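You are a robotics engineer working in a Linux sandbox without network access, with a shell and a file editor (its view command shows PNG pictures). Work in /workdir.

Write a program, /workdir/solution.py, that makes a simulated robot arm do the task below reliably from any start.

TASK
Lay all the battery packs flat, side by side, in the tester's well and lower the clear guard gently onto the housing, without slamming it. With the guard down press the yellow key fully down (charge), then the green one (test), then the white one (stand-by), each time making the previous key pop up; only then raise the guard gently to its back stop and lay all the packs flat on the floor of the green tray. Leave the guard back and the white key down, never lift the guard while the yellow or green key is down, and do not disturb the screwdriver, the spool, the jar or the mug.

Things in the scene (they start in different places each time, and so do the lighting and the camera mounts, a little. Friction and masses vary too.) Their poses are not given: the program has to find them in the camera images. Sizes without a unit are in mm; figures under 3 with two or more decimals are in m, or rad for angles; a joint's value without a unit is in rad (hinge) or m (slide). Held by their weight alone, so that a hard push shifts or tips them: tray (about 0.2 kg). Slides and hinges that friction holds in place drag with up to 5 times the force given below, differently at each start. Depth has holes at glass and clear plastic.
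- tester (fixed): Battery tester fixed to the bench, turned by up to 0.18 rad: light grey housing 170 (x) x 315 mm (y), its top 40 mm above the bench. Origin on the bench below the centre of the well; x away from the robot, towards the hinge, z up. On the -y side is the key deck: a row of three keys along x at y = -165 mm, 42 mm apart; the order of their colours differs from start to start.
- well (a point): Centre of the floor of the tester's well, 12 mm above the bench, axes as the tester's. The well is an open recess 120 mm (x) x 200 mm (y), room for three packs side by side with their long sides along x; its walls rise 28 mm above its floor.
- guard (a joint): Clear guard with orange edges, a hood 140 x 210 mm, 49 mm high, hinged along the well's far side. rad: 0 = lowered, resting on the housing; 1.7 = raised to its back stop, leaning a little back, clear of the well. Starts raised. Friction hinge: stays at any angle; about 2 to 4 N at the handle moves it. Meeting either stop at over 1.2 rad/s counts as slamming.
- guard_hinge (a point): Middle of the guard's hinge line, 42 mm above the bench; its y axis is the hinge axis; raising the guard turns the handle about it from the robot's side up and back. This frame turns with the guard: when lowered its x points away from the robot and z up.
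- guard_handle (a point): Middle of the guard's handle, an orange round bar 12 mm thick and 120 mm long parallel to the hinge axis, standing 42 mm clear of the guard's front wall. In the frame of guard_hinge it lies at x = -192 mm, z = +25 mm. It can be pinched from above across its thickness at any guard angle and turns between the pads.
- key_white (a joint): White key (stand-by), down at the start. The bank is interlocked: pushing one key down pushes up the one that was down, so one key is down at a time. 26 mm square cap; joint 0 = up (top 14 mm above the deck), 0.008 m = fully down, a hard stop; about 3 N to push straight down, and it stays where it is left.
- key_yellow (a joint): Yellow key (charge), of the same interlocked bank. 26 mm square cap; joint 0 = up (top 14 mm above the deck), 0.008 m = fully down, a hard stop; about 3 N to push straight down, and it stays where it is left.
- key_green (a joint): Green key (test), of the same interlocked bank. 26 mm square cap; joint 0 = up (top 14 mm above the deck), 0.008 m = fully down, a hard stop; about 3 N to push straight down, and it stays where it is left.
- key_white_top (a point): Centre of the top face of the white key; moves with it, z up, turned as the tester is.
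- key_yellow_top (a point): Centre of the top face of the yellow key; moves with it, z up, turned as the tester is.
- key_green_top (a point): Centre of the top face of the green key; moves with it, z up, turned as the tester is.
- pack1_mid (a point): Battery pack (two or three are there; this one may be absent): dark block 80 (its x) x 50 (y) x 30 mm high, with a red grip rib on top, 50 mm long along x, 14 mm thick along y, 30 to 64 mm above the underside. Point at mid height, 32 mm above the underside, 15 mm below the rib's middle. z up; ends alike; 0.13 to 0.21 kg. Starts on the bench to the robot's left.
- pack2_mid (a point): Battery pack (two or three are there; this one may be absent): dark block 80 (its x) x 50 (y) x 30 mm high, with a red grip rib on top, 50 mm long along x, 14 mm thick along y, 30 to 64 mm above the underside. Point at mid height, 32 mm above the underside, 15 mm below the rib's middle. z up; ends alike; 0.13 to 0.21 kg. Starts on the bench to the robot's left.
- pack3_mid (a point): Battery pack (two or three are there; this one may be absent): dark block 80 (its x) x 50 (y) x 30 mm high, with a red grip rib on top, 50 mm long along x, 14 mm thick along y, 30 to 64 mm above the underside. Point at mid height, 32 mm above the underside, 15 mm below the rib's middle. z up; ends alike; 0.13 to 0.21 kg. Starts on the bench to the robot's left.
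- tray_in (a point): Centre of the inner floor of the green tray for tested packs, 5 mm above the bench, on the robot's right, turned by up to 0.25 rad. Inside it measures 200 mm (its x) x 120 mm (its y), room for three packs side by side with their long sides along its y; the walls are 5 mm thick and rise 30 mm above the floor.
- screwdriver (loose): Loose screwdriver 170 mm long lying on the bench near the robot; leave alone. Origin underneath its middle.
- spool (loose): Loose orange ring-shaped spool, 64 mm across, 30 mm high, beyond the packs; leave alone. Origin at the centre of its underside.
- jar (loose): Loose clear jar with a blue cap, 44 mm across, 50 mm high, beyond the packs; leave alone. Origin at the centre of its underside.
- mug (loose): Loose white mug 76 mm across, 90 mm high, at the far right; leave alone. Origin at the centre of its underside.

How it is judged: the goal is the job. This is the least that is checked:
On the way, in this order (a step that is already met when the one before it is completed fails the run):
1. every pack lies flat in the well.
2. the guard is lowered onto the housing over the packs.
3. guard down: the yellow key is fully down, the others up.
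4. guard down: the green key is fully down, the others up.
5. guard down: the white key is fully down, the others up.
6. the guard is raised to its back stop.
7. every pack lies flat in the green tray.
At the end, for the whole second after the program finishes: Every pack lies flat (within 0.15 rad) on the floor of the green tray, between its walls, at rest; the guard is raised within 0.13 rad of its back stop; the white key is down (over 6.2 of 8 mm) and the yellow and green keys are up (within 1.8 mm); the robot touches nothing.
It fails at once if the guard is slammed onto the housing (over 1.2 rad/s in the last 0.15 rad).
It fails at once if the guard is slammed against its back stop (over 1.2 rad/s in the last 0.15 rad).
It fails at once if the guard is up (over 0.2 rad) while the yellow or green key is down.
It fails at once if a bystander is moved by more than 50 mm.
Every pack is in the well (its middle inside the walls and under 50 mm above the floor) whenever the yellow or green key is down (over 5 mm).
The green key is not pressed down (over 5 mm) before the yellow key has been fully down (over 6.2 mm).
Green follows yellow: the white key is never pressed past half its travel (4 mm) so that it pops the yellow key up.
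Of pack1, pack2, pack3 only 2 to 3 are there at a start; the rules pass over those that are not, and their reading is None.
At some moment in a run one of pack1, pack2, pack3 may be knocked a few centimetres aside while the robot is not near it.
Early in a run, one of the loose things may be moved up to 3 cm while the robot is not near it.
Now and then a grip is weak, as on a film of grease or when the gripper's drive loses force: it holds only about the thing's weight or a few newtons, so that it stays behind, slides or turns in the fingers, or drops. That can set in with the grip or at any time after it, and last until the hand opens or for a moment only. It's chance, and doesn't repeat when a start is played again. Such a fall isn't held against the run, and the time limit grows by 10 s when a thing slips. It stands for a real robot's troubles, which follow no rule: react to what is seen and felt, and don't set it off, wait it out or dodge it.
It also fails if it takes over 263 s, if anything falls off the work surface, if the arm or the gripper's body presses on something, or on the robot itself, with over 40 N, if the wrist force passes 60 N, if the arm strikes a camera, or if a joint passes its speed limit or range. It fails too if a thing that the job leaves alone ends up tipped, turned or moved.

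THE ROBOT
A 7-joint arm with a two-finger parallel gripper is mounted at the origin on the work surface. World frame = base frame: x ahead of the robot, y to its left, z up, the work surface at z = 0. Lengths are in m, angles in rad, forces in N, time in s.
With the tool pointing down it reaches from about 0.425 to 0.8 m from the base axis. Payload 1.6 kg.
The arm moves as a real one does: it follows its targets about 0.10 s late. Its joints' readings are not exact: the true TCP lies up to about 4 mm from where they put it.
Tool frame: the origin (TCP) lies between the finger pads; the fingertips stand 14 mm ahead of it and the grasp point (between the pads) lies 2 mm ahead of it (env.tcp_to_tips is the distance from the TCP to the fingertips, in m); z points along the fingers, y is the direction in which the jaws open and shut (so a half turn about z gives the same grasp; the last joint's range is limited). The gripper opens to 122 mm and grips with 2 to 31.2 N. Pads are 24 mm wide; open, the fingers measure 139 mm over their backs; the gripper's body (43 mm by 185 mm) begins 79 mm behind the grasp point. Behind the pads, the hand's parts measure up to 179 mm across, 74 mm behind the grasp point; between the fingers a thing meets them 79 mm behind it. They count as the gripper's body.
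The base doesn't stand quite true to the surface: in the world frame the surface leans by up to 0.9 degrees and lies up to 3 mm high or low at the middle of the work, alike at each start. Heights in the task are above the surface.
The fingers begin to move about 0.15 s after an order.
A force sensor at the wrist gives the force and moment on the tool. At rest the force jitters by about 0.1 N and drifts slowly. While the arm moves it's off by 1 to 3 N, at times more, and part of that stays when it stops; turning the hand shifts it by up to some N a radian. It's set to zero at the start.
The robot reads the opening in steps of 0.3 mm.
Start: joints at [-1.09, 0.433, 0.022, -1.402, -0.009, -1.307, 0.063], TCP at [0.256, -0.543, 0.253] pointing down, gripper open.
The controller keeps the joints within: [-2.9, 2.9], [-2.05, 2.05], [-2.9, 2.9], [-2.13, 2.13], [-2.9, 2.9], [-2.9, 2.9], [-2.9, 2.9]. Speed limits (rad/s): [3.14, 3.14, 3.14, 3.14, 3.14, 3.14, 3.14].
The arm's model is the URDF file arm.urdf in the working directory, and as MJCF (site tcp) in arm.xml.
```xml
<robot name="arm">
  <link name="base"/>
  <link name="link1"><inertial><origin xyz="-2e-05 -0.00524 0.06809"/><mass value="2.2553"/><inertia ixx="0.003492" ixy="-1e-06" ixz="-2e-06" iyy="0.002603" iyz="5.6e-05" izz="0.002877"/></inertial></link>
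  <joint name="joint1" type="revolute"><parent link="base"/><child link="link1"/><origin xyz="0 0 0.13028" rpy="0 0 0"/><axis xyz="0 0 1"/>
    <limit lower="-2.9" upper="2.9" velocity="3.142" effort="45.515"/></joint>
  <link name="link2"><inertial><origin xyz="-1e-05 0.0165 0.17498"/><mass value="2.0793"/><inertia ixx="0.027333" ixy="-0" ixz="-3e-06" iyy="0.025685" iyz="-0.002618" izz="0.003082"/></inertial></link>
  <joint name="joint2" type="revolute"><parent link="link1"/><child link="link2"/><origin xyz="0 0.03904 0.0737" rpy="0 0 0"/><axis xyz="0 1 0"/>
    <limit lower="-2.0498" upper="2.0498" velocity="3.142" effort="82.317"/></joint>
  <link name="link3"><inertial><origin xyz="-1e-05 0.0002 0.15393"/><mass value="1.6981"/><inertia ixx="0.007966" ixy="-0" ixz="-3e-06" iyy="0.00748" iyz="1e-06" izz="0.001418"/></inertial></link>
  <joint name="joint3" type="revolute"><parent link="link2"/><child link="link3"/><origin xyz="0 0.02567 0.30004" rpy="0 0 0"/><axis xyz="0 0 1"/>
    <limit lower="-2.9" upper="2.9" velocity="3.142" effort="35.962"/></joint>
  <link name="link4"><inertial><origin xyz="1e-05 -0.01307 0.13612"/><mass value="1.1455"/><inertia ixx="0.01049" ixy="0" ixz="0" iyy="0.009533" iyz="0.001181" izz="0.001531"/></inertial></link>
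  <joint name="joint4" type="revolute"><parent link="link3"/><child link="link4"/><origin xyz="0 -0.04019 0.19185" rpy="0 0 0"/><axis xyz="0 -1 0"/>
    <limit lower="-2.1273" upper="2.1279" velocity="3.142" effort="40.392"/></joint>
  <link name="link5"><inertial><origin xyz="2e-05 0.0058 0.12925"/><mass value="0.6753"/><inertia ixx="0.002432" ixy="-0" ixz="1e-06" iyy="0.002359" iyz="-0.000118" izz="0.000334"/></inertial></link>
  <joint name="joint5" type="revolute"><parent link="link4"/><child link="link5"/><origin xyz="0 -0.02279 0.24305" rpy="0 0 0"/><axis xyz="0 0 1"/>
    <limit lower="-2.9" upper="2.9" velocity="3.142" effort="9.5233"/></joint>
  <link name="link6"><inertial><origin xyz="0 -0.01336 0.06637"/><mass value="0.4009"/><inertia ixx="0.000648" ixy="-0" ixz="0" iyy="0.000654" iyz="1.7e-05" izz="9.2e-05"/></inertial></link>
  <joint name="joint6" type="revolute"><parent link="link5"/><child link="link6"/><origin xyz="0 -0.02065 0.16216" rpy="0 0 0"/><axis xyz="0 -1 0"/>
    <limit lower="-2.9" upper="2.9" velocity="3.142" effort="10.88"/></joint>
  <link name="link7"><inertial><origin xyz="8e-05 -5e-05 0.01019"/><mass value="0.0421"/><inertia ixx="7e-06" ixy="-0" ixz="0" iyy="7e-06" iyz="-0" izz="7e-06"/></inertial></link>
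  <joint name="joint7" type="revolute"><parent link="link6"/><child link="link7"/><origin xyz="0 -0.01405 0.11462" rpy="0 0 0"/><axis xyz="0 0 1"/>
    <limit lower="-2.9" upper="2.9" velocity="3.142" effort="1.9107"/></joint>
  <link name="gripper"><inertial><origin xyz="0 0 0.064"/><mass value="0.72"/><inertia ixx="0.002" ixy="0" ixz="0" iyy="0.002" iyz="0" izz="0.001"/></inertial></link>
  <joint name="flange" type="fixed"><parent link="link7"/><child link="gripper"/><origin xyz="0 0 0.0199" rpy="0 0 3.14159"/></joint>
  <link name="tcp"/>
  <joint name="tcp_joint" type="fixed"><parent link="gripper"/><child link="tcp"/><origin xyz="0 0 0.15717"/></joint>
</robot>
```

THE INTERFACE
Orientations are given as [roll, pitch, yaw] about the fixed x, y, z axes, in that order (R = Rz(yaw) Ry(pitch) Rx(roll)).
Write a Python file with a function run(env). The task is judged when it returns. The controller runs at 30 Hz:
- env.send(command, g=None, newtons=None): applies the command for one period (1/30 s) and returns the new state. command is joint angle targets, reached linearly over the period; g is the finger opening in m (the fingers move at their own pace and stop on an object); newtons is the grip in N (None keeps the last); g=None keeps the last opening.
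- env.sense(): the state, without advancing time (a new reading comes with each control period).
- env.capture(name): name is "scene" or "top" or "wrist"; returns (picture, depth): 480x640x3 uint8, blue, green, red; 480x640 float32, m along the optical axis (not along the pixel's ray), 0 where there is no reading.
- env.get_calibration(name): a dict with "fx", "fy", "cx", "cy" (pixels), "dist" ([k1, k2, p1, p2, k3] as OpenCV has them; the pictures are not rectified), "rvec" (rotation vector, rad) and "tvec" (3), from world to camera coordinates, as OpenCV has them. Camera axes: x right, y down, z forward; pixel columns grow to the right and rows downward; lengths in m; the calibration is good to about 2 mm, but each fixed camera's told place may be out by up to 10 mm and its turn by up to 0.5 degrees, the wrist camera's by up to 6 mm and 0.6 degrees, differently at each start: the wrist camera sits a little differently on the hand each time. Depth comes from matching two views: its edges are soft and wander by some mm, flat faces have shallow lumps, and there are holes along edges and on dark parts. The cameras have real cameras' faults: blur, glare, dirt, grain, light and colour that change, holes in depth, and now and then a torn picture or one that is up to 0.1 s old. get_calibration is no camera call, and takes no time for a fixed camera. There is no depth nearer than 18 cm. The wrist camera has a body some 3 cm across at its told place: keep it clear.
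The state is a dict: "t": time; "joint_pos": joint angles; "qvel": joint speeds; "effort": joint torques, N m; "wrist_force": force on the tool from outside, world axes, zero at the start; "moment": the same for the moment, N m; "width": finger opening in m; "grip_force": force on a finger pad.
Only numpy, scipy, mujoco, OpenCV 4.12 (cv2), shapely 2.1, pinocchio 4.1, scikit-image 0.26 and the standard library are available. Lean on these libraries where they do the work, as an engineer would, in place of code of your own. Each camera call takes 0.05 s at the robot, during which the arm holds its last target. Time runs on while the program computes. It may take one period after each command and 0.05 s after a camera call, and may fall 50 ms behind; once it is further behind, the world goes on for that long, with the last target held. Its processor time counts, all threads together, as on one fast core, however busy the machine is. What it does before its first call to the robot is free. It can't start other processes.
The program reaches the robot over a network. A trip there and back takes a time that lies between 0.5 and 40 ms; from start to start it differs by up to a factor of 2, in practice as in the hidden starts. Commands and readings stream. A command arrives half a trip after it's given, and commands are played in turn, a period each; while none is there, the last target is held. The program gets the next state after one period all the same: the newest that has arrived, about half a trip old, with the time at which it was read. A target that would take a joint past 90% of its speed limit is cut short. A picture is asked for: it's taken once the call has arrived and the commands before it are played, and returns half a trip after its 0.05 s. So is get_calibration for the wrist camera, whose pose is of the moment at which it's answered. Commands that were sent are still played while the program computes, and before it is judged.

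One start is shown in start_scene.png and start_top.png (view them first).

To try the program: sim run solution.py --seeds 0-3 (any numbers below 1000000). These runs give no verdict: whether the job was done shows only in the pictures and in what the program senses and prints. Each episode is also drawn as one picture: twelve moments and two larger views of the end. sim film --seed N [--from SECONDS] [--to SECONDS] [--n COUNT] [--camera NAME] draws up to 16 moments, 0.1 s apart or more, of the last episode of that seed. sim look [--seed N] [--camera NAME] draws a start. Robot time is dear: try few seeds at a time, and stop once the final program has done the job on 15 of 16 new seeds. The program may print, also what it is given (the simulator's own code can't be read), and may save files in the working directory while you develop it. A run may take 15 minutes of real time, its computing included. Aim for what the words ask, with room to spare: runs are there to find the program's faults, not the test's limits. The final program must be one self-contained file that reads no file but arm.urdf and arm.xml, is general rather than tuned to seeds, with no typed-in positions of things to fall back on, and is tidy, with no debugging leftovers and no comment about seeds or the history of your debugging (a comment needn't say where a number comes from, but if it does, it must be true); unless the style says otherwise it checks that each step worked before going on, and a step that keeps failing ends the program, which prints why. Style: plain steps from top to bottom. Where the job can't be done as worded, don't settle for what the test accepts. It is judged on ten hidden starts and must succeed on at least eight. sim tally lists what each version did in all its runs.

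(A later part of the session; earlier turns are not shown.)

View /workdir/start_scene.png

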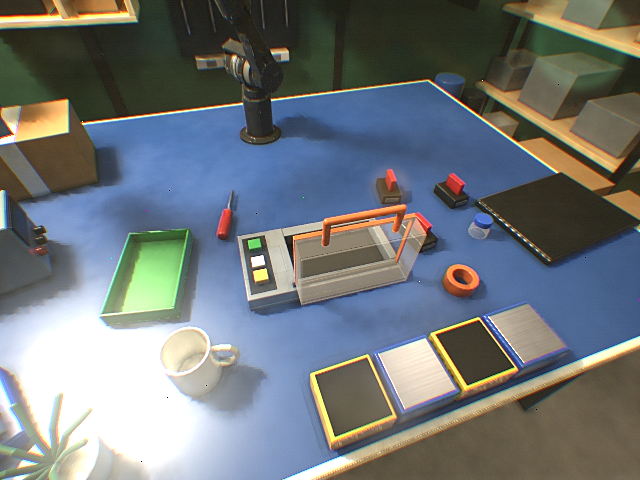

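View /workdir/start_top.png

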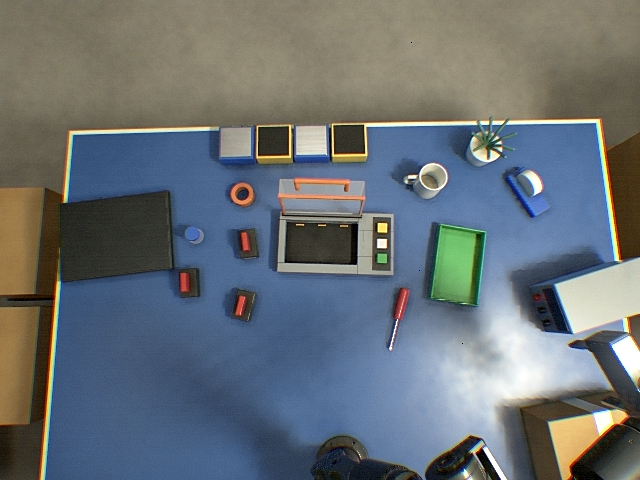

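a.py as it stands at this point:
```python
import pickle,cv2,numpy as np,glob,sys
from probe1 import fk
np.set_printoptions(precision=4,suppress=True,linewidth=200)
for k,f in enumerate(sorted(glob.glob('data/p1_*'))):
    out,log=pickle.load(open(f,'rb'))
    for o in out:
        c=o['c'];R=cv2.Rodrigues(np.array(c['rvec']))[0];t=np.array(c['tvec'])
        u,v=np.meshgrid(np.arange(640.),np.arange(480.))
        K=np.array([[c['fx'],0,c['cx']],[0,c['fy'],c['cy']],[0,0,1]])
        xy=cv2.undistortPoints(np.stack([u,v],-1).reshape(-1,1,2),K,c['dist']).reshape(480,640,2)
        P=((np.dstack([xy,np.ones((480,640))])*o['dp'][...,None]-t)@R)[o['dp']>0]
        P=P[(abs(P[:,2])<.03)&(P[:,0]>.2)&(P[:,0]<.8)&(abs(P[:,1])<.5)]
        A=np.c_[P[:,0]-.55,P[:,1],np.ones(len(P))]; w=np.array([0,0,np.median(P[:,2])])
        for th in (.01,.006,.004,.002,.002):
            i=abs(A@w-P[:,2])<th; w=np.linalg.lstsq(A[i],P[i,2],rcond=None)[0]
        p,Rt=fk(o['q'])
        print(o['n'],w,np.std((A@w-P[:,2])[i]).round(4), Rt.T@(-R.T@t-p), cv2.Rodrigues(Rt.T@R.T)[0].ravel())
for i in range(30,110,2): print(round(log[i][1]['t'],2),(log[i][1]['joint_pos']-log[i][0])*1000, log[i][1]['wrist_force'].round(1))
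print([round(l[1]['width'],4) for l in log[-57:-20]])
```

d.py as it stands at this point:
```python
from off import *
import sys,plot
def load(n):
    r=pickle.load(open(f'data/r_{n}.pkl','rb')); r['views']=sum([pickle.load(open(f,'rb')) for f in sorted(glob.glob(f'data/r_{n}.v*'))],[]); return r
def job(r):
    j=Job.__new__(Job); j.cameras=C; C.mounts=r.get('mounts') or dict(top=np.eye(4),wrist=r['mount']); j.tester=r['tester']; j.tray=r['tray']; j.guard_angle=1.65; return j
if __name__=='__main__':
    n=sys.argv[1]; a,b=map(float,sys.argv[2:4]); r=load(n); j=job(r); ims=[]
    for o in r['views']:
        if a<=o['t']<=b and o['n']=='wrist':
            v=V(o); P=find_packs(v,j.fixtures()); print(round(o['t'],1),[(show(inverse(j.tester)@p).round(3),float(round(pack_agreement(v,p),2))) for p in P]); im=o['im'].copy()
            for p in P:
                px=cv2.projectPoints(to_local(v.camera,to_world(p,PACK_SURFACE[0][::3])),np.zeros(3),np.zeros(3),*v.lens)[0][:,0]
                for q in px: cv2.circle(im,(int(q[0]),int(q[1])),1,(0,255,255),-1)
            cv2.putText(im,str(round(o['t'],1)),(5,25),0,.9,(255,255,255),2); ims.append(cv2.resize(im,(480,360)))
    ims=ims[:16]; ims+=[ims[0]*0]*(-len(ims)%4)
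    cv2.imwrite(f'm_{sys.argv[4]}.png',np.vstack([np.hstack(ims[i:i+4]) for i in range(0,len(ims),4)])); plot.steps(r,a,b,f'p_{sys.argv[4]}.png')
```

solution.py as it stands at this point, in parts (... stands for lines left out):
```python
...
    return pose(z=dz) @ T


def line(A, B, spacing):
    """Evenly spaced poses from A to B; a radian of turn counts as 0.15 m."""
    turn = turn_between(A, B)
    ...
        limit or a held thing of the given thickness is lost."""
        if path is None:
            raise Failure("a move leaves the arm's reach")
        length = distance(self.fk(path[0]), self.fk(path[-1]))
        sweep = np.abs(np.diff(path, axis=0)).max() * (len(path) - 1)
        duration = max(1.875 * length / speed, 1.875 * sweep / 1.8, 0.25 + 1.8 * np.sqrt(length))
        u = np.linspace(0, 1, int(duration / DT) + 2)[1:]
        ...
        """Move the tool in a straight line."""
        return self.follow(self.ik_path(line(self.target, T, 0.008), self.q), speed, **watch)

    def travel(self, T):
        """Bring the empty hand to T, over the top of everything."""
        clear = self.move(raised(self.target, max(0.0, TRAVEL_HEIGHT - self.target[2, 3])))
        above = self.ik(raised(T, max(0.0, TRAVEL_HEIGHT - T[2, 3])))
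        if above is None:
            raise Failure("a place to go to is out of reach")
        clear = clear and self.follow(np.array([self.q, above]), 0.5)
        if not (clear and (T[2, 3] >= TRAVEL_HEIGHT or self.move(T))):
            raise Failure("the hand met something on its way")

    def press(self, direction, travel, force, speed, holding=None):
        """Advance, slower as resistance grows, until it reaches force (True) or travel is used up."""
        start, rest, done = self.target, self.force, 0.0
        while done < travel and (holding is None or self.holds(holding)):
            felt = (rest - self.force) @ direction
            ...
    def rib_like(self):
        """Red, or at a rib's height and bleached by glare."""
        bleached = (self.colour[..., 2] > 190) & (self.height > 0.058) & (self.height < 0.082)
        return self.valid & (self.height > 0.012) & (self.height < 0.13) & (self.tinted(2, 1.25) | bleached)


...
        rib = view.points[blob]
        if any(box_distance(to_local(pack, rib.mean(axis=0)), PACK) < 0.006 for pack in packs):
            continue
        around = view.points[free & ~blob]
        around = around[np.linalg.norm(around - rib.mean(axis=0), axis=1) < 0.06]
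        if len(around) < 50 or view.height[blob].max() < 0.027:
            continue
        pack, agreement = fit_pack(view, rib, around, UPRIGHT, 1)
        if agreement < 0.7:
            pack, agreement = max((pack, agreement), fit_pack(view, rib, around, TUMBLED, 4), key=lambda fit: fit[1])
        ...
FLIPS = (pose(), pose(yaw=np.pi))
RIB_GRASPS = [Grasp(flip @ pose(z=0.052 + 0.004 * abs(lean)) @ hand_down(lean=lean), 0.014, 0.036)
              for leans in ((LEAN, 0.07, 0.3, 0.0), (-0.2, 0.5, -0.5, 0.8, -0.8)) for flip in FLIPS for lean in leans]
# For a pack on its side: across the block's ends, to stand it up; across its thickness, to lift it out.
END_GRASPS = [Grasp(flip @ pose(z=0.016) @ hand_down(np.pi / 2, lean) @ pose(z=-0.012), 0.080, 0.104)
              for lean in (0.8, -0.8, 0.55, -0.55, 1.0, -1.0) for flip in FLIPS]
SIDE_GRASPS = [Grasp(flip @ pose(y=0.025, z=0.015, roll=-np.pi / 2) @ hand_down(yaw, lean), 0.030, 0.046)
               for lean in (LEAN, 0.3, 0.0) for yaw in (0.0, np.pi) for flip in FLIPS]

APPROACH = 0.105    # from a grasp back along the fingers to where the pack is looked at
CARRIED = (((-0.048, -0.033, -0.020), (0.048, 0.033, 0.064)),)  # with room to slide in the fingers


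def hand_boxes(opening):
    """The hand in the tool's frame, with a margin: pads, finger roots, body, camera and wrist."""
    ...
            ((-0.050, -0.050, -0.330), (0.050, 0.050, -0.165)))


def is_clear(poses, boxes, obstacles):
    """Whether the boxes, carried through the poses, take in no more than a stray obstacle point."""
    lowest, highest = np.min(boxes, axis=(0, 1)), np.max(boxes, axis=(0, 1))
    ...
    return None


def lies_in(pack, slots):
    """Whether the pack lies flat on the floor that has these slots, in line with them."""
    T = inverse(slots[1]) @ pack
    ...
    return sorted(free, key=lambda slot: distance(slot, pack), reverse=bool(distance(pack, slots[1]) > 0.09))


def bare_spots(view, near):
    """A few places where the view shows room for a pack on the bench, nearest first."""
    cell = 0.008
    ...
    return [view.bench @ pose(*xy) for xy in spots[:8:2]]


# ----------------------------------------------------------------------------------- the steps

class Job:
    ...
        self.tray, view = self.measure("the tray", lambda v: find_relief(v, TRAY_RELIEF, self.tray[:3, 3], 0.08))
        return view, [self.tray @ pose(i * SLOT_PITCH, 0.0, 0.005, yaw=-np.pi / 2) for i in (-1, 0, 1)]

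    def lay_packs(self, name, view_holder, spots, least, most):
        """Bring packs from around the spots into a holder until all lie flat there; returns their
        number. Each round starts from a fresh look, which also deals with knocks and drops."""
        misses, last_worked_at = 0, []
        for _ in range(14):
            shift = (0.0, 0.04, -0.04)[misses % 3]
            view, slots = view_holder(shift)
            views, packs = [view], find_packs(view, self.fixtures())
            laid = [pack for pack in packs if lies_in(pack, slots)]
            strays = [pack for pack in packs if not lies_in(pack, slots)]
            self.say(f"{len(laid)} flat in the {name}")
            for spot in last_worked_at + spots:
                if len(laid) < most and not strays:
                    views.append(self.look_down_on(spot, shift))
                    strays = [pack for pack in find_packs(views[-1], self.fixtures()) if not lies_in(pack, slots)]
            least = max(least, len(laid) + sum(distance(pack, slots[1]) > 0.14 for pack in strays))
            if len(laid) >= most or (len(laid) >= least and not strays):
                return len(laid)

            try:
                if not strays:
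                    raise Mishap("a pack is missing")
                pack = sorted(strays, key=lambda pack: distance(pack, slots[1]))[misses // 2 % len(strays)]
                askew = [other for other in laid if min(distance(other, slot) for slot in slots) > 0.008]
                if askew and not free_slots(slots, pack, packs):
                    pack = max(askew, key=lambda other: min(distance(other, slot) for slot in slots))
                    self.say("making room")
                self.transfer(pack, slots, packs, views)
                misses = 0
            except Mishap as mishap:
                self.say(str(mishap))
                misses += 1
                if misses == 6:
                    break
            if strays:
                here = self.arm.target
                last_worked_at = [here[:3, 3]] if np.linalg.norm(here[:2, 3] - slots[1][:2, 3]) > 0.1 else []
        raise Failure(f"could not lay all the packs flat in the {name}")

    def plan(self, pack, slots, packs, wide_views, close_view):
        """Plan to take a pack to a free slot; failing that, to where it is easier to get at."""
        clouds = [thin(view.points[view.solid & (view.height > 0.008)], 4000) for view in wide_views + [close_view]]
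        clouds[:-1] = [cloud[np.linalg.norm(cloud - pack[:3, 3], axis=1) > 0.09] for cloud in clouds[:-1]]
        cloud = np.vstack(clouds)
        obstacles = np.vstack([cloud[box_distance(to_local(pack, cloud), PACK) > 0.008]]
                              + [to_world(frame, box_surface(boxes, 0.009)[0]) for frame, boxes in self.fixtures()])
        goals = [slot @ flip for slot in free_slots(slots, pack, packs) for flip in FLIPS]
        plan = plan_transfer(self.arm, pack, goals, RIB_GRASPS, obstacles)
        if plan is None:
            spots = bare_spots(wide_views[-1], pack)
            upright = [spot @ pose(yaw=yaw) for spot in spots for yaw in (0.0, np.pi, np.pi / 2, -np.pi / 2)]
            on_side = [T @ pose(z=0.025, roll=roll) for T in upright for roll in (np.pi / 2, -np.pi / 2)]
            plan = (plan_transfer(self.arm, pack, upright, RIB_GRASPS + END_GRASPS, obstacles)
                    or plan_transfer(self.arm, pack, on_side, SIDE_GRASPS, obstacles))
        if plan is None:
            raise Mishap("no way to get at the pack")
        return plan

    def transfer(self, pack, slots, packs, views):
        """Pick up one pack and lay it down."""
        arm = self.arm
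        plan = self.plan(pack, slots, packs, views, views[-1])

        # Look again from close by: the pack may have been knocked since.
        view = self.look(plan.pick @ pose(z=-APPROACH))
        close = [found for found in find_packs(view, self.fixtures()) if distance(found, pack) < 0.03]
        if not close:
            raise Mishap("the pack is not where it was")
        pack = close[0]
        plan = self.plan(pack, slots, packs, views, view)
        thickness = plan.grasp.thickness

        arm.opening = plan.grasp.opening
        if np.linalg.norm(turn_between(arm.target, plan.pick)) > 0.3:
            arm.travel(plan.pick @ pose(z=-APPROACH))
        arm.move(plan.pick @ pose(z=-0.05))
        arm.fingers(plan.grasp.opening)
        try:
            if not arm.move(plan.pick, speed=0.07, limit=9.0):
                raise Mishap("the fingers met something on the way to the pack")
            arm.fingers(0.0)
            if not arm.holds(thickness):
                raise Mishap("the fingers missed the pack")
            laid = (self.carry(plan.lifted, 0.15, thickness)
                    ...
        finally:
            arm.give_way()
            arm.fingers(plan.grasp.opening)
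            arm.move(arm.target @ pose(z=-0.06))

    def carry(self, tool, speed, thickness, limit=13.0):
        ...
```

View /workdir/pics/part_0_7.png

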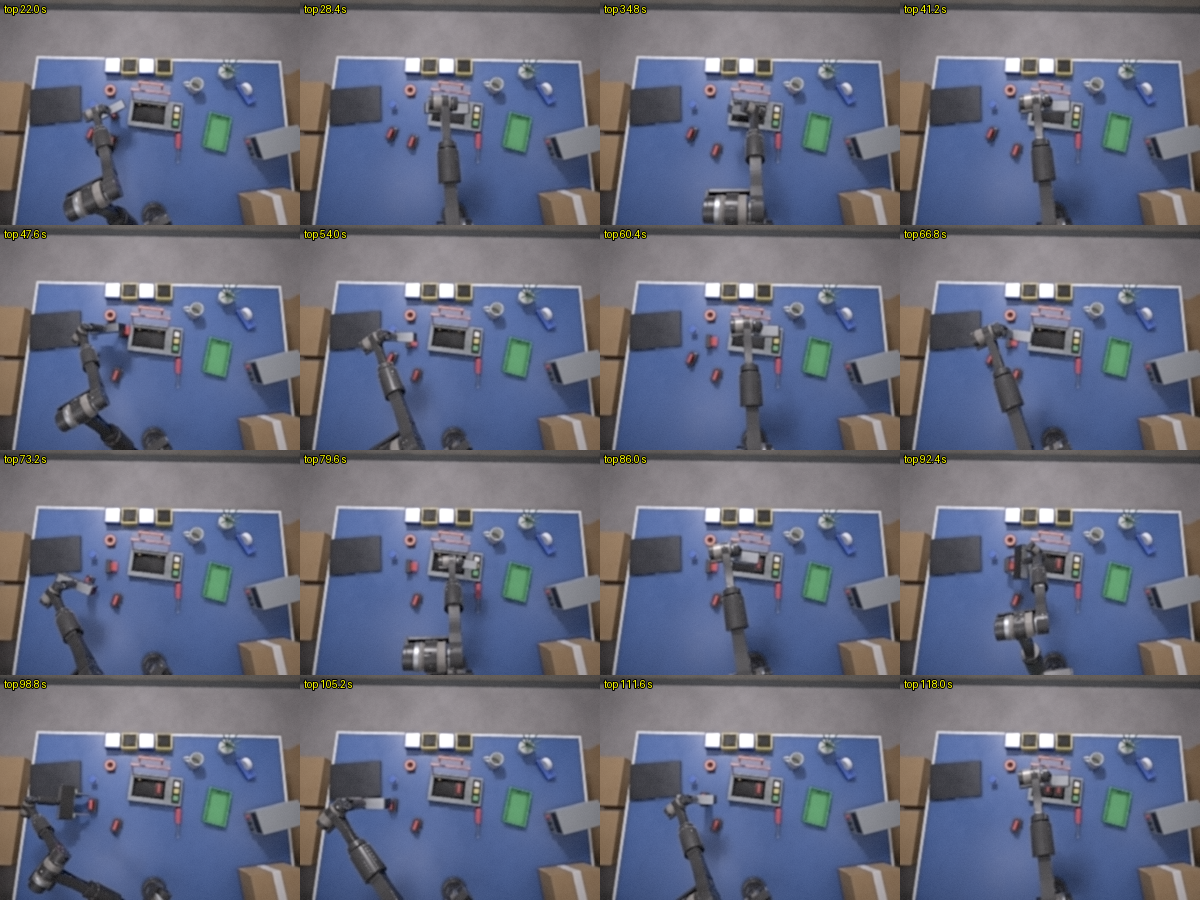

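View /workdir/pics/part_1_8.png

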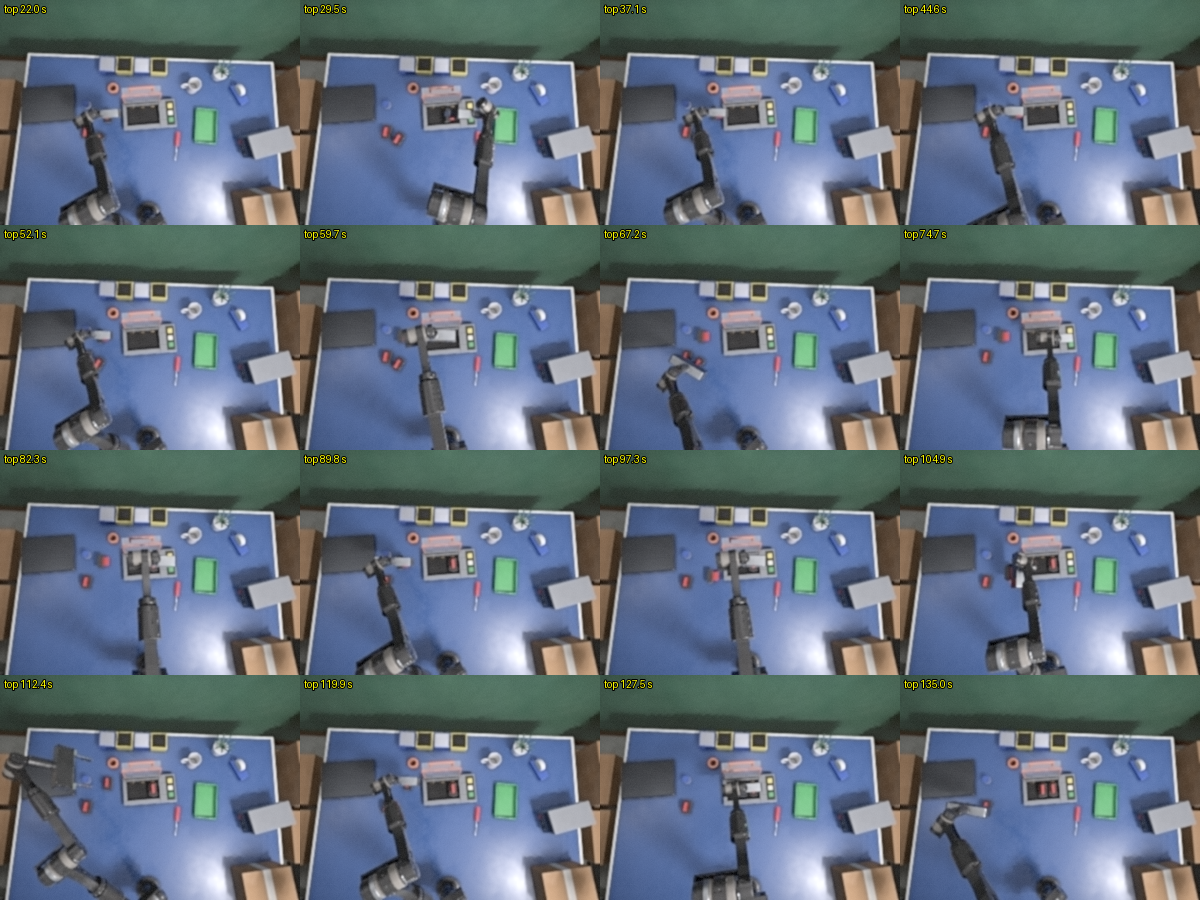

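```bash
cd /workdir; python - <<'E'
s=open('solution.py').read()
def rep(a,b):
    global s
    assert s.count(a)==1,(a,s.count(a)); s=s.replace(a,b)
def between(a,b,new):
    global s
    i=s.index(a); j=s.index(b,i); s=s[:i]+new+s[j:]

rep('''        around = view.points[free & ~blob]
        around = around[np.linalg.norm(around - rib.mean(axis=0), axis=1) < 0.06]
        if len(around) < 50 or view.height[blob].max() < 0.027:
            continue
''','''        near = free & (np.linalg.norm(view.points - rib.mean(axis=0), axis=2) < 0.06)
        around = view.points[near & ~blob]
        if len(around) < 50 or np.sum(view.height[near] > 0.042) < 30:
            continue
''')
rep("(self.height > 0.012) & (self.height < 0.13)","(self.height > 0.008) & (self.height < 0.13)")
between('    def travel(self, T):','    def press(self','''    def travel(self, T):
        """Bring the empty hand to T, over the top of everything."""
        clear = self.move(overhead(self.target))
        above = self.ik(overhead(T))
        if above is None:
            raise Failure("a place to go to is out of reach")
        sweep = np.linspace(self.q, above, 20)
        lifted = [self.ik(overhead(self.fk(q)), q) for q in sweep]
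        clear = clear and self.follow(sweep if any(q is None for q in lifted) else np.array(lifted), 0.5)
        if not (clear and self.move(T)):
            raise Failure("the hand met something on its way")

''')
rep('''        length = distance(self.fk(path[0]), self.fk(path[-1]))
''','''        if np.abs(path[-1] - path[0]).max() < 0.001:
            return True
        length = distance(self.fk(path[0]), self.fk(path[-1]))
''')
rep('''def line(A, B, spacing):''','''def overhead(T):
    return raised(T, max(0.0, TRAVEL_HEIGHT - T[2, 3]))


def line(A, B, spacing):''')
between('# For a pack on its side','APPROACH =','''# For a pack that has toppled: across the block's ends, to stand it up; across its thickness, to lift it out.
END_GRASPS = [Grasp(flip @ pose(z=0.016) @ hand_down(np.pi / 2, side * lean) @ pose(z=-back), 0.080, 0.100)
              for back in (0.012, 0.023) for lean in (0.8, 0.95, 1.15, 1.35, 0.55, 1.7, 2.0)
              for side in (1, -1) for flip in FLIPS]
SIDE_GRASPS = [Grasp(flip @ pose(y=0.025, z=0.015, roll=-np.pi / 2) @ hand_down(yaw, lean), 0.030, 0.046)
               for lean in (LEAN, 0.3, 0.0, 0.5, -0.3) for yaw in (0.0, np.pi) for flip in FLIPS]

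# Ways to leave a pack on the bench; let go at a small tilt, it falls flat.
YAWS = [pose(yaw=yaw) for yaw in np.pi / 4 * np.array([0, 4, 1, -1, 3, -3, 2, -2])]
STANDING = [yaw @ pose(z=0.025 * abs(np.sin(roll)), roll=roll) for roll in (0.0, 0.38, -0.38) for yaw in YAWS]
ON_SIDE = [yaw @ pose(z=0.025, roll=roll) @ pose(z=-0.02) for yaw in YAWS for roll in (np.pi / 2, -np.pi / 2)]

''')
rep('''# with room to slide in the fingers
''','''# with room to slide in the fingers
CORE = (((-0.037, -0.021, 0.010), (0.037, 0.021, 0.030)),)     # must find its place empty
''')
between('def is_clear(','def lies_in(','''class Obstacles:
    """Points to keep out of, and the bench."""

    def __init__(self, points, bench):
        self.points, self.bench = points, bench

    def clear(self, poses, boxes):
        """Whether the boxes, carried through the poses, take in no more than a stray point."""
        corners = np.array([corner for box in boxes for corner in itertools.product(*zip(*box))])
        centre, reach = (corners.max(axis=0) + corners.min(axis=0)) / 2, np.linalg.norm(np.ptp(corners, axis=0)) / 2
        for T in poses:
            if to_local(self.bench, to_world(T, corners))[:, 2].min() < 0:
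                return False
            near = self.points[np.sum((self.points - to_world(T, centre)) ** 2, axis=1) < reach ** 2]
            if np.sum(box_distance(to_local(T, near), boxes) < 0) > 1:
                return False
        return True


def plan_transfer(arm, pack, goals, grasps, obstacles):
    """The first way of taking the pack to one of the goals that is in reach and clear; or None.
    The pack is carried as low as the things under it allow, so that it has not far to fall."""
    def open_to(tool, back, hand):
        if tool[2, 2] > -0.55:
            return False
        backed = tool @ pose(z=-back)
        way = line(overhead(backed), backed, 0.04) + line(backed, tool, 0.03)
        return obstacles.clear(way[::-1], hand) and arm.ik_path(way) is not None

    goals = [goal for goal in goals if obstacles.clear([goal], CORE)]
    for grasp in grasps:
        hand = hand_boxes(grasp.opening)
        pick = pack @ grasp.tool
        if not any((goal @ grasp.tool)[2, 2] < -0.55 for goal in goals) or not open_to(pick, APPROACH, hand):
            continue
        for goal in goals:
            place = goal @ grasp.tool
            if np.linalg.norm(turn_between(pick, place)) > 2.3 or not open_to(place, RETREAT, hand):
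                continue
            for height in (0.065, 0.08, 0.10, 0.13, 0.17, 0.21):
                height = max(height, pack[2, 3] + 0.03)
                corners = [pick, raised(pick, height - pack[2, 3]), raised(place, height - goal[2, 3]), place]
                legs = [line(a, b, 0.02) for a, b in zip(corners, corners[1:])]
                route = sum(legs, [])
                if obstacles.clear([T @ inverse(grasp.tool) for T in legs[1]], CARRIED) and obstacles.clear(route, hand):
                    if arm.ik_path(route) is not None:
                        return Plan(grasp, *corners)
                    break
    return None


''')
rep('''where the pack is looked at
''','''where the pack is looked at
RETREAT = 0.060     # and to where the fingers are out of its way
''')
rep("            arm.move(arm.target @ pose(z=-0.06))","            arm.move(arm.target @ pose(z=-RETREAT))")
between('def bare_spots(','# ----------------------------------------------------------------------------------- the steps','''def bare_spots(view, pack):
    """A few places on the bare bench, well in reach, roomy and near the pack; the best first."""
    cell, size = 0.01, 200
    index = np.clip(np.rint(view.level[view.valid][:, :2] / cell).astype(int) + size // 2, 0, size)
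    plan = np.full((size + 1,) * 2, -1.0)
    np.maximum.at(plan, tuple(index.T), np.abs(view.height[view.valid]))
    room = ndimage.distance_transform_edt((plan >= 0) & (plan < 0.009)) * cell
    xy = (np.moveaxis(np.indices(room.shape), 0, -1) - size // 2) * cell
    usable = (room > 0.06) & (np.abs(np.linalg.norm(xy, axis=2) - 0.59) < 0.11)
    cost = np.linalg.norm(xy - pack[:2, 3], axis=2) - 4 * np.minimum(room, 0.09)
    spots = []
    while usable.any() and len(spots) < 4:
        spots.append(xy[usable][np.argmin(cost[usable])])
        usable &= np.linalg.norm(xy - spots[-1], axis=2) > 0.06
    return [view.bench @ pose(*spot) for spot in spots]


''')
between('    def lay_packs(self','        thickness = plan.grasp.thickness','''    def lay_packs(self, name, view_holder, spots, least, most):
        """Bring packs from around the spots into a holder until all lie flat there; returns their
        number. Each round starts from a fresh look, which also deals with knocks and drops."""
        spots, misses = list(spots), 0
        for _ in range(14):
            shift = (0.0, 0.06, -0.06)[misses % 3]
            view, slots = view_holder(shift)
            views, packs = [view], find_packs(view, self.fixtures())
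            laid = [pack for pack in packs if lies_in(pack, slots)]
            strays = [pack for pack in packs if not lies_in(pack, slots)]
            self.say(f"{len(laid)} flat in the {name}")
            for _ in spots:
                if len(laid) < most and not strays:
                    views.append(self.look_down_on(spots[0], shift))
                    strays = [pack for pack in find_packs(views[-1], self.fixtures()) if not lies_in(pack, slots)]
                    spots.append(spots.pop(0))
            least = max(least, len(laid) + sum(distance(pack, slots[1]) > 0.14 for pack in strays))
            if len(laid) >= most or (len(laid) >= least and not strays):
                return len(laid)

            try:
                if not strays:
                    raise Mishap("a pack is missing")
                strays.sort(key=lambda pack: distance(pack, slots[1]))
                askew = [pack for pack in laid if min(distance(pack, slot) for slot in slots) > 0.008]
                self.transfer(strays if free_slots(slots, strays[0], packs) else askew + strays, slots, packs, views)
                misses = 0
            except Mishap as mishap:
                self.say(str(mishap))
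                misses += 1
                if misses == 6:
                    break
            here = self.arm.target[:3, 3]
            if strays and np.linalg.norm(here[:2] - slots[1][:2, 3]) > 0.12:
                spots = [here] + [spot for spot in spots if np.linalg.norm(spot[:2] - here[:2]) > 0.06]
        raise Failure(f"could not lay all the packs flat in the {name}")

    def obstacles(self, pack, wide_views, close_view):
        """All that was seen but the pack itself; near it, only the closest view is trusted."""
        clouds = [thin(view.points[view.solid & (view.height > 0.009) & (view.height < 0.2)], 3000)
                  for view in wide_views + [close_view]]
        clouds[:-1] = [cloud[np.linalg.norm(cloud - pack[:3, 3], axis=1) > 0.09] for cloud in clouds[:-1]]
        cloud = np.vstack(clouds)
        cloud = cloud[box_distance(to_local(pack, cloud), PACK) > 0.008]
        for frame, boxes in self.fixtures():
            cloud = cloud[box_distance(to_local(frame, cloud), boxes) > 0.007]
        surfaces = [to_world(frame, box_surface(boxes, 0.011)[0]) for frame, boxes in self.fixtures()]
        return Obstacles(np.vstack([cloud] + surfaces), self.tester)

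    def plan(self, pack, slots, packs, views, overview):
        """Plan to take a pack to a free slot; failing that, to stand it on the bare bench; failing
        that, to lay it where there is room to stand it up. None if there is no way."""
        goals = [slot @ flip for slot in free_slots(slots, pack, packs) for flip in FLIPS]
        plan = plan_transfer(self.arm, pack, goals, RIB_GRASPS, self.obstacles(pack, views[:-1], views[-1]))
        if plan:
            return plan
        obstacles = self.obstacles(pack, [overview] + views[:-1], views[-1])
        spots = bare_spots(overview, pack)
        for ways, grasps in ((STANDING, RIB_GRASPS + END_GRASPS), (ON_SIDE, SIDE_GRASPS + END_GRASPS)):
            plan = plan or plan_transfer(self.arm, pack, [spot @ way for spot in spots for way in ways], grasps, obstacles)
        return plan

    def transfer(self, choices, slots, packs, views):
        """Pick up the first of the choices that can be got at, and lay it down."""
        arm = self.arm
        overview = self.cameras.view("top")
        for pack in choices:
            if plan := self.plan(pack, slots, packs, views, overview):
                break
        else:
            raise Mishap("no way to get at the pack")

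        # Look again from close by: the pack may have been knocked since.
        arm.opening = FULL_OPEN if plan.pick[2, 2] < -0.9 else 0.1
        view = self.look(plan.pick @ pose(z=-APPROACH))
        close = [found for found in find_packs(view, self.fixtures()) if distance(found, pack) < 0.03]
        if close:
            pack = close[0]
            plan = self.plan(pack, slots, packs, views + [view], overview) or plan
        elif pack_agreement(view, pack) < 0.3:
            raise Mishap("the pack is not where it was")
''')
rep("        arm.opening = FULL_OPEN if plan.pick[2, 2] < -0.9 else 0.1\n","")
rep('''            pack = close[0]
            plan = self.plan(pack, slots, packs, views + [view], overview) or plan
        elif pack_agreement(view, pack) < 0.3:
            raise Mishap("the pack is not where it was")
''','''            pack = close[0]
        elif pack_agreement(view, pack) < 0.5:
            raise Mishap("the pack is not where it was")
        plan = self.plan(pack, slots, packs, views + [view], overview)
        if plan is None:
            raise Mishap("no way to get at the pack")
''')
open('solution.py','w').write(s)
s=open('wrap.txt').read()
s=s.replace("            g, n = HOOK","            if rec['steps'] and rec['steps'][-1][2]['t'] > 258: raise Failure('time')\n            g, n = HOOK")
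open('wrap.txt','w').write(s)
E
python d.py 5803_420 25 60 a; python d.py 5723_252 128 165 b
cat > pt.py <<'E'
from d import *
class Env:
    def sense(s): return dict(joint_pos=np.zeros(7))
def describe(T,j): L=inverse(j.tester)@T; return f"({L[0,3]:.2f},{L[1,3]:.2f} tilt {np.degrees(np.arccos(np.clip(L[2,2],-1,1))):.0f})"
def chain(j,pack,slots,packs,views,top):
    out=describe(pack,j); tt=[]
    for k in range(4):
        t=time.process_time(); p=j.plan(pack,slots,packs,views,top); tt.append(round(time.process_time()-t,1))
        if p is None: return False,out+' NONE',tt
        pack=p.place@inverse(p.grasp.tool); out+=f' -{p.grasp.thickness*1000:.0f}/h{(p.lifted@inverse(p.grasp.tool))[2,3]:.2f}-> '+describe(pack,j)
        if lies_in(pack,slots): return True,out,tt
        if pack[2,2]>.9:
            z=to_local(j.tester,pack[:3,3])[2]; pack=pose(*(pack[:3,3]-[0,0,z]),yaw=heading(pack))
        if pack[0,0]<.5*pack[1,0]: pack=pack@pose(yaw=np.pi)
    return False,out,tt
rng=np.random.default_rng(int(sys.argv[1]))
r=load(['5803_420','5723_252'][int(sys.argv[1])%2]); j=job(r); j.arm=Arm(Env())
top=V(r['views'][0]); W=[o for o in r['views'] if o['n']=='wrist']
def at(t): return V(min(W,key=lambda o:abs(o['t']-t)))
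if int(sys.argv[1])%2==0:
    slots=[j.tester@pose(-.004,i*SLOT_PITCH,.012) for i in (-1,0,1)]; views=[at(15.5)]; j.tray=pose(.5,-.337)
    areas=[('well',j.tester,(.015,.06),.012,0),('left',j.tester@pose(-.07,.19),(.07,.02),0,0)]
else:
    j.guard_angle=1.69; slots=[j.tray@pose(i*SLOT_PITCH,0,.005,yaw=-np.pi/2) for i in (-1,0,1)]; views=[at(116),at(153.3)]
    areas=[('tray',j.tray,(.05,.015),.005,-1.57),('gap',j.tester@pose(-.02,-.255),(.05,.005),0,0),('well',j.tester,(.015,.06),.012,0)]
for name,F,(dx,dy),z,y0 in areas:
    for roll in (90,118):
        for k in range(3):
            sg=rng.choice([-1,1]); T=F@pose(rng.uniform(-dx,dx),rng.uniform(-dy,dy),0,yaw=y0+rng.uniform(-.4,.4))@pose(roll=sg*np.radians(roll))@pose(z=-.03)
            low=to_local(F,to_world(T,box_surface(PACK,.01)[0]))[:,2].min(); T=raised(T,z-low)
            print(name,*chain(j,T,slots,[],views,top))
E
(OMP_NUM_THREADS=1 python pt.py 0 > o0 2>&1 &); OMP_NUM_THREADS=1 python pt.py 1; sleep 5; cat o0
```

```text
27.7 []
29.9 [(array([-0.03 ,  0.169,  0.035, -2.058, -0.005,  0.237]), 0.96), (array([-0.182,  0.177, -0.001, -0.004,  0.001, -0.472]), 0.93)]
32.9 [(array([-0.03 ,  0.168,  0.034, -2.051,  0.007,  0.25 ]), 0.92), (array([-0.184,  0.177, -0.001, -0.001,  0.002, -0.485]), 1.0)]
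45.1 [(array([-0.002, -0.061,  0.011,  0.002,  0.004,  0.011]), 0.94)]
47.7 [(array([-0.005, -0.058,  0.01 ,  0.007,  0.003, -0.009]), 0.88), (array([-0.03 ,  0.171,  0.034, -2.056,  0.011,  0.251]), 1.0)]
49.9 [(array([-0.005, -0.06 ,  0.011,  0.006,  0.001,  0.013]), 0.71), (array([-0.029,  0.17 ,  0.035, -2.055,  0.002,  0.256]), 0.86)]
52.2 [(array([-0.02 , -0.036,  0.011,  0.008,  0.002,  0.058]), 0.96)]
54.5 [(array([-0.022, -0.035,  0.01 ,  0.001,  0.003,  0.037]), 0.76), (array([-0.031,  0.169,  0.034, -2.055,  0.002,  0.237]), 0.98)]
56.6 [(array([-0.03 ,  0.169,  0.035, -2.059,  0.009,  0.254]), 0.95), (array([-0.022, -0.036,  0.011, -0.03 , -0.002,  0.041]), 0.57)]
59.3 [(array([-0.019, -0.036,  0.011,  0.004,  0.002,  0.05 ]), 0.99)]
131.5 [(array([-0.041, -0.399,  0.042,  2.047,  0.002,  0.952]), 0.92)]
134.2 [(array([-0.003,  0.063,  0.011, -0.004,  0.004,  0.016]), 0.99)]
136.7 [(array([-0.003,  0.063,  0.01 ,  0.001,  0.003,  0.023]), 1.0)]
150.8 [(array([-0.042, -0.399,  0.042,  2.053, -0.004,  0.962]), 0.97), (array([-0.115, -0.397,  0.006, -0.   , -0.005, -1.533]), 0.98)]
153.3 []
156.1 [(array([-0.115, -0.397,  0.006, -0.003, -0.003, -1.509]), 0.94), (array([-0.042, -0.399,  0.042,  2.048,  0.01 ,  0.941]), 0.91)]
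158.7 []
161.7 [(array([-0.041, -0.399,  0.042,  2.056,  0.012,  0.936]), 0.99), (array([-0.115, -0.395,  0.006,  0.006, -0.009, -1.539]), 0.89)]
tray True (-0.04,-0.42 tilt 90) -30/h0.08-> (-0.13,-0.24 tilt 90) -80/h0.07-> (-0.12,-0.26 tilt 0) -14/h0.07-> (0.01,-0.39 tilt 0) [0.3, 0.3, 0.1]
tray True (-0.05,-0.39 tilt 90) -30/h0.08-> (-0.13,-0.24 tilt 90) -80/h0.07-> (-0.12,-0.26 tilt 0) -14/h0.07-> (0.01,-0.39 tilt 0) [0.4, 0.3, 0.1]
tray True (-0.08,-0.42 tilt 90) -30/h0.08-> (-0.23,-0.42 tilt 90) -80/h0.07-> (-0.24,-0.42 tilt 0) -14/h0.07-> (0.01,-0.39 tilt 0) [0.4, 0.3, 0.1]
tray True (-0.08,-0.41 tilt 118) -30/h0.10-> (-0.13,-0.24 tilt 90) -80/h0.07-> (-0.12,-0.26 tilt 0) -14/h0.07-> (0.01,-0.39 tilt 0) [0.4, 0.3, 0.1]
tray True (-0.09,-0.41 tilt 118) -30/h0.10-> (-0.23,-0.42 tilt 90) -80/h0.07-> (-0.24,-0.42 tilt 0) -14/h0.07-> (0.01,-0.39 tilt 0) [0.3, 0.3, 0.1]
tray True (-0.11,-0.41 tilt 118) -30/h0.10-> (-0.23,-0.42 tilt 90) -80/h0.07-> (-0.24,-0.42 tilt 0) -14/h0.07-> (0.01,-0.39 tilt 0) [0.4, 0.3, 0.1]
gap True (-0.01,-0.28 tilt 90) -80/h0.07-> (-0.12,-0.26 tilt 0) -14/h0.07-> (0.01,-0.39 tilt 0) [0.4, 0.1]
gap True (-0.00,-0.28 tilt 90) -80/h0.07-> (0.09,-0.27 tilt 0) -14/h0.07-> (-0.12,-0.40 tilt 0) [0.4, 0.1]
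gap True (0.04,-0.23 tilt 90) -80/h0.08-> (0.09,-0.27 tilt 22) -14/h0.07-> (-0.12,-0.40 tilt 0) [0.3, 0.1]
gap True (-0.01,-0.28 tilt 118) -80/h0.07-> (0.09,-0.27 tilt 22) -14/h0.07-> (-0.12,-0.40 tilt 0) [0.3, 0.1]
gap True (-0.06,-0.23 tilt 118) -80/h0.07-> (-0.12,-0.26 tilt 22) -14/h0.07-> (0.01,-0.39 tilt 0) [0.4, 0.1]
gap True (-0.07,-0.23 tilt 118) -80/h0.08-> (-0.12,-0.26 tilt 22) -14/h0.07-> (0.01,-0.39 tilt 0) [0.3, 0.1]
well True (-0.01,0.01 tilt 90) -30/h0.08-> (0.04,0.19 tilt 90) -80/h0.06-> (0.04,0.21 tilt 22) -14/h0.08-> (-0.12,-0.40 tilt 0) [0.3, 0.3, 0.2]
well True (0.01,0.06 tilt 90) -30/h0.10-> (0.04,0.23 tilt 90) -80/h0.07-> (0.04,0.23 tilt 22) -14/h0.08-> (-0.12,-0.40 tilt 0) [0.3, 0.2, 0.2]
well True (0.01,0.06 tilt 90) -30/h0.13-> (0.04,0.23 tilt 90) -80/h0.07-> (0.04,0.23 tilt 22) -14/h0.08-> (-0.12,-0.40 tilt 0) [0.4, 0.3, 0.1]
well True (0.02,-0.01 tilt 118) -30/h0.17-> (0.04,0.23 tilt 90) -80/h0.07-> (0.04,0.23 tilt 22) -14/h0.08-> (-0.12,-0.40 tilt 0) [0.3, 0.2, 0.1]
well True (0.01,0.02 tilt 118) -30/h0.13-> (0.03,0.19 tilt 90) -80/h0.07-> (0.04,0.21 tilt 22) -14/h0.08-> (-0.12,-0.40 tilt 0) [0.4, 0.3, 0.2]
well True (-0.01,-0.03 tilt 118) -30/h0.13-> (0.04,0.23 tilt 90) -80/h0.07-> (0.04,0.23 tilt 22) -14/h0.08-> (-0.12,-0.40 tilt 0) [0.3, 0.2, 0.1]
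well True (0.00,-0.03 tilt 90) -30/h0.10-> (-0.11,0.31 tilt 90) -80/h0.07-> (-0.11,0.31 tilt 0) -14/h0.08-> (-0.00,-0.06 tilt 0) [0.3, 0.2, 0.2]
well True (0.01,0.08 tilt 90) -30/h0.10-> (-0.10,0.31 tilt 90) -80/h0.07-> (-0.11,0.31 tilt 0) -14/h0.08-> (-0.00,-0.06 tilt 0) [0.4, 0.2, 0.1]
well True (-0.01,0.08 tilt 90) -30/h0.10-> (-0.10,0.31 tilt 90) -80/h0.07-> (-0.11,0.31 tilt 0) -14/h0.08-> (-0.00,-0.06 tilt 0) [0.4, 0.3, 0.1]
well True (-0.00,0.07 tilt 118) -30/h0.10-> (-0.10,0.31 tilt 90) -80/h0.07-> (-0.11,0.31 tilt 0) -14/h0.08-> (-0.00,-0.06 tilt 0) [0.2, 0.2, 0.2]
well True (-0.01,0.07 tilt 118) -30/h0.10-> (-0.10,0.31 tilt 90) -80/h0.07-> (-0.11,0.31 tilt 0) -14/h0.08-> (-0.00,-0.06 tilt 0) [0.3, 0.2, 0.1]
well True (0.00,0.02 tilt 118) -80/h0.13-> (-0.10,0.29 tilt 22) -14/h0.08-> (-0.00,-0.06 tilt 0) [0.2, 0.1]
left False (-0.04,0.17 tilt 90) NONE [5.5]
left True (-0.07,0.18 tilt 90) -80/h0.10-> (-0.11,0.29 tilt 0) -14/h0.08-> (-0.00,-0.06 tilt 0) [0.2, 0.1]
left True (-0.05,0.17 tilt 90) -30/h0.10-> (-0.09,0.27 tilt 90) -80/h0.06-> (-0.10,0.29 tilt 0) -14/h0.08-> (-0.00,-0.06 tilt 0) [0.3, 0.3, 0.1]
left True (-0.12,0.23 tilt 118) -30/h0.08-> (-0.12,0.31 tilt 90) -80/h0.07-> (-0.12,0.31 tilt 0) -14/h0.08-> (-0.00,-0.06 tilt 0) [0.2, 0.2, 0.1]
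left True (-0.06,0.18 tilt 118) -80/h0.10-> (-0.11,0.29 tilt 22) -14/h0.08-> (-0.00,-0.06 tilt 0) [0.2, 0.1]
left True (-0.09,0.17 tilt 118) -30/h0.07-> (-0.10,0.27 tilt 90) -80/h0.06-> (-0.11,0.29 tilt 0) -14/h0.08-> (-0.00,-0.06 tilt 0) [0.3, 0.2, 0.1]
```

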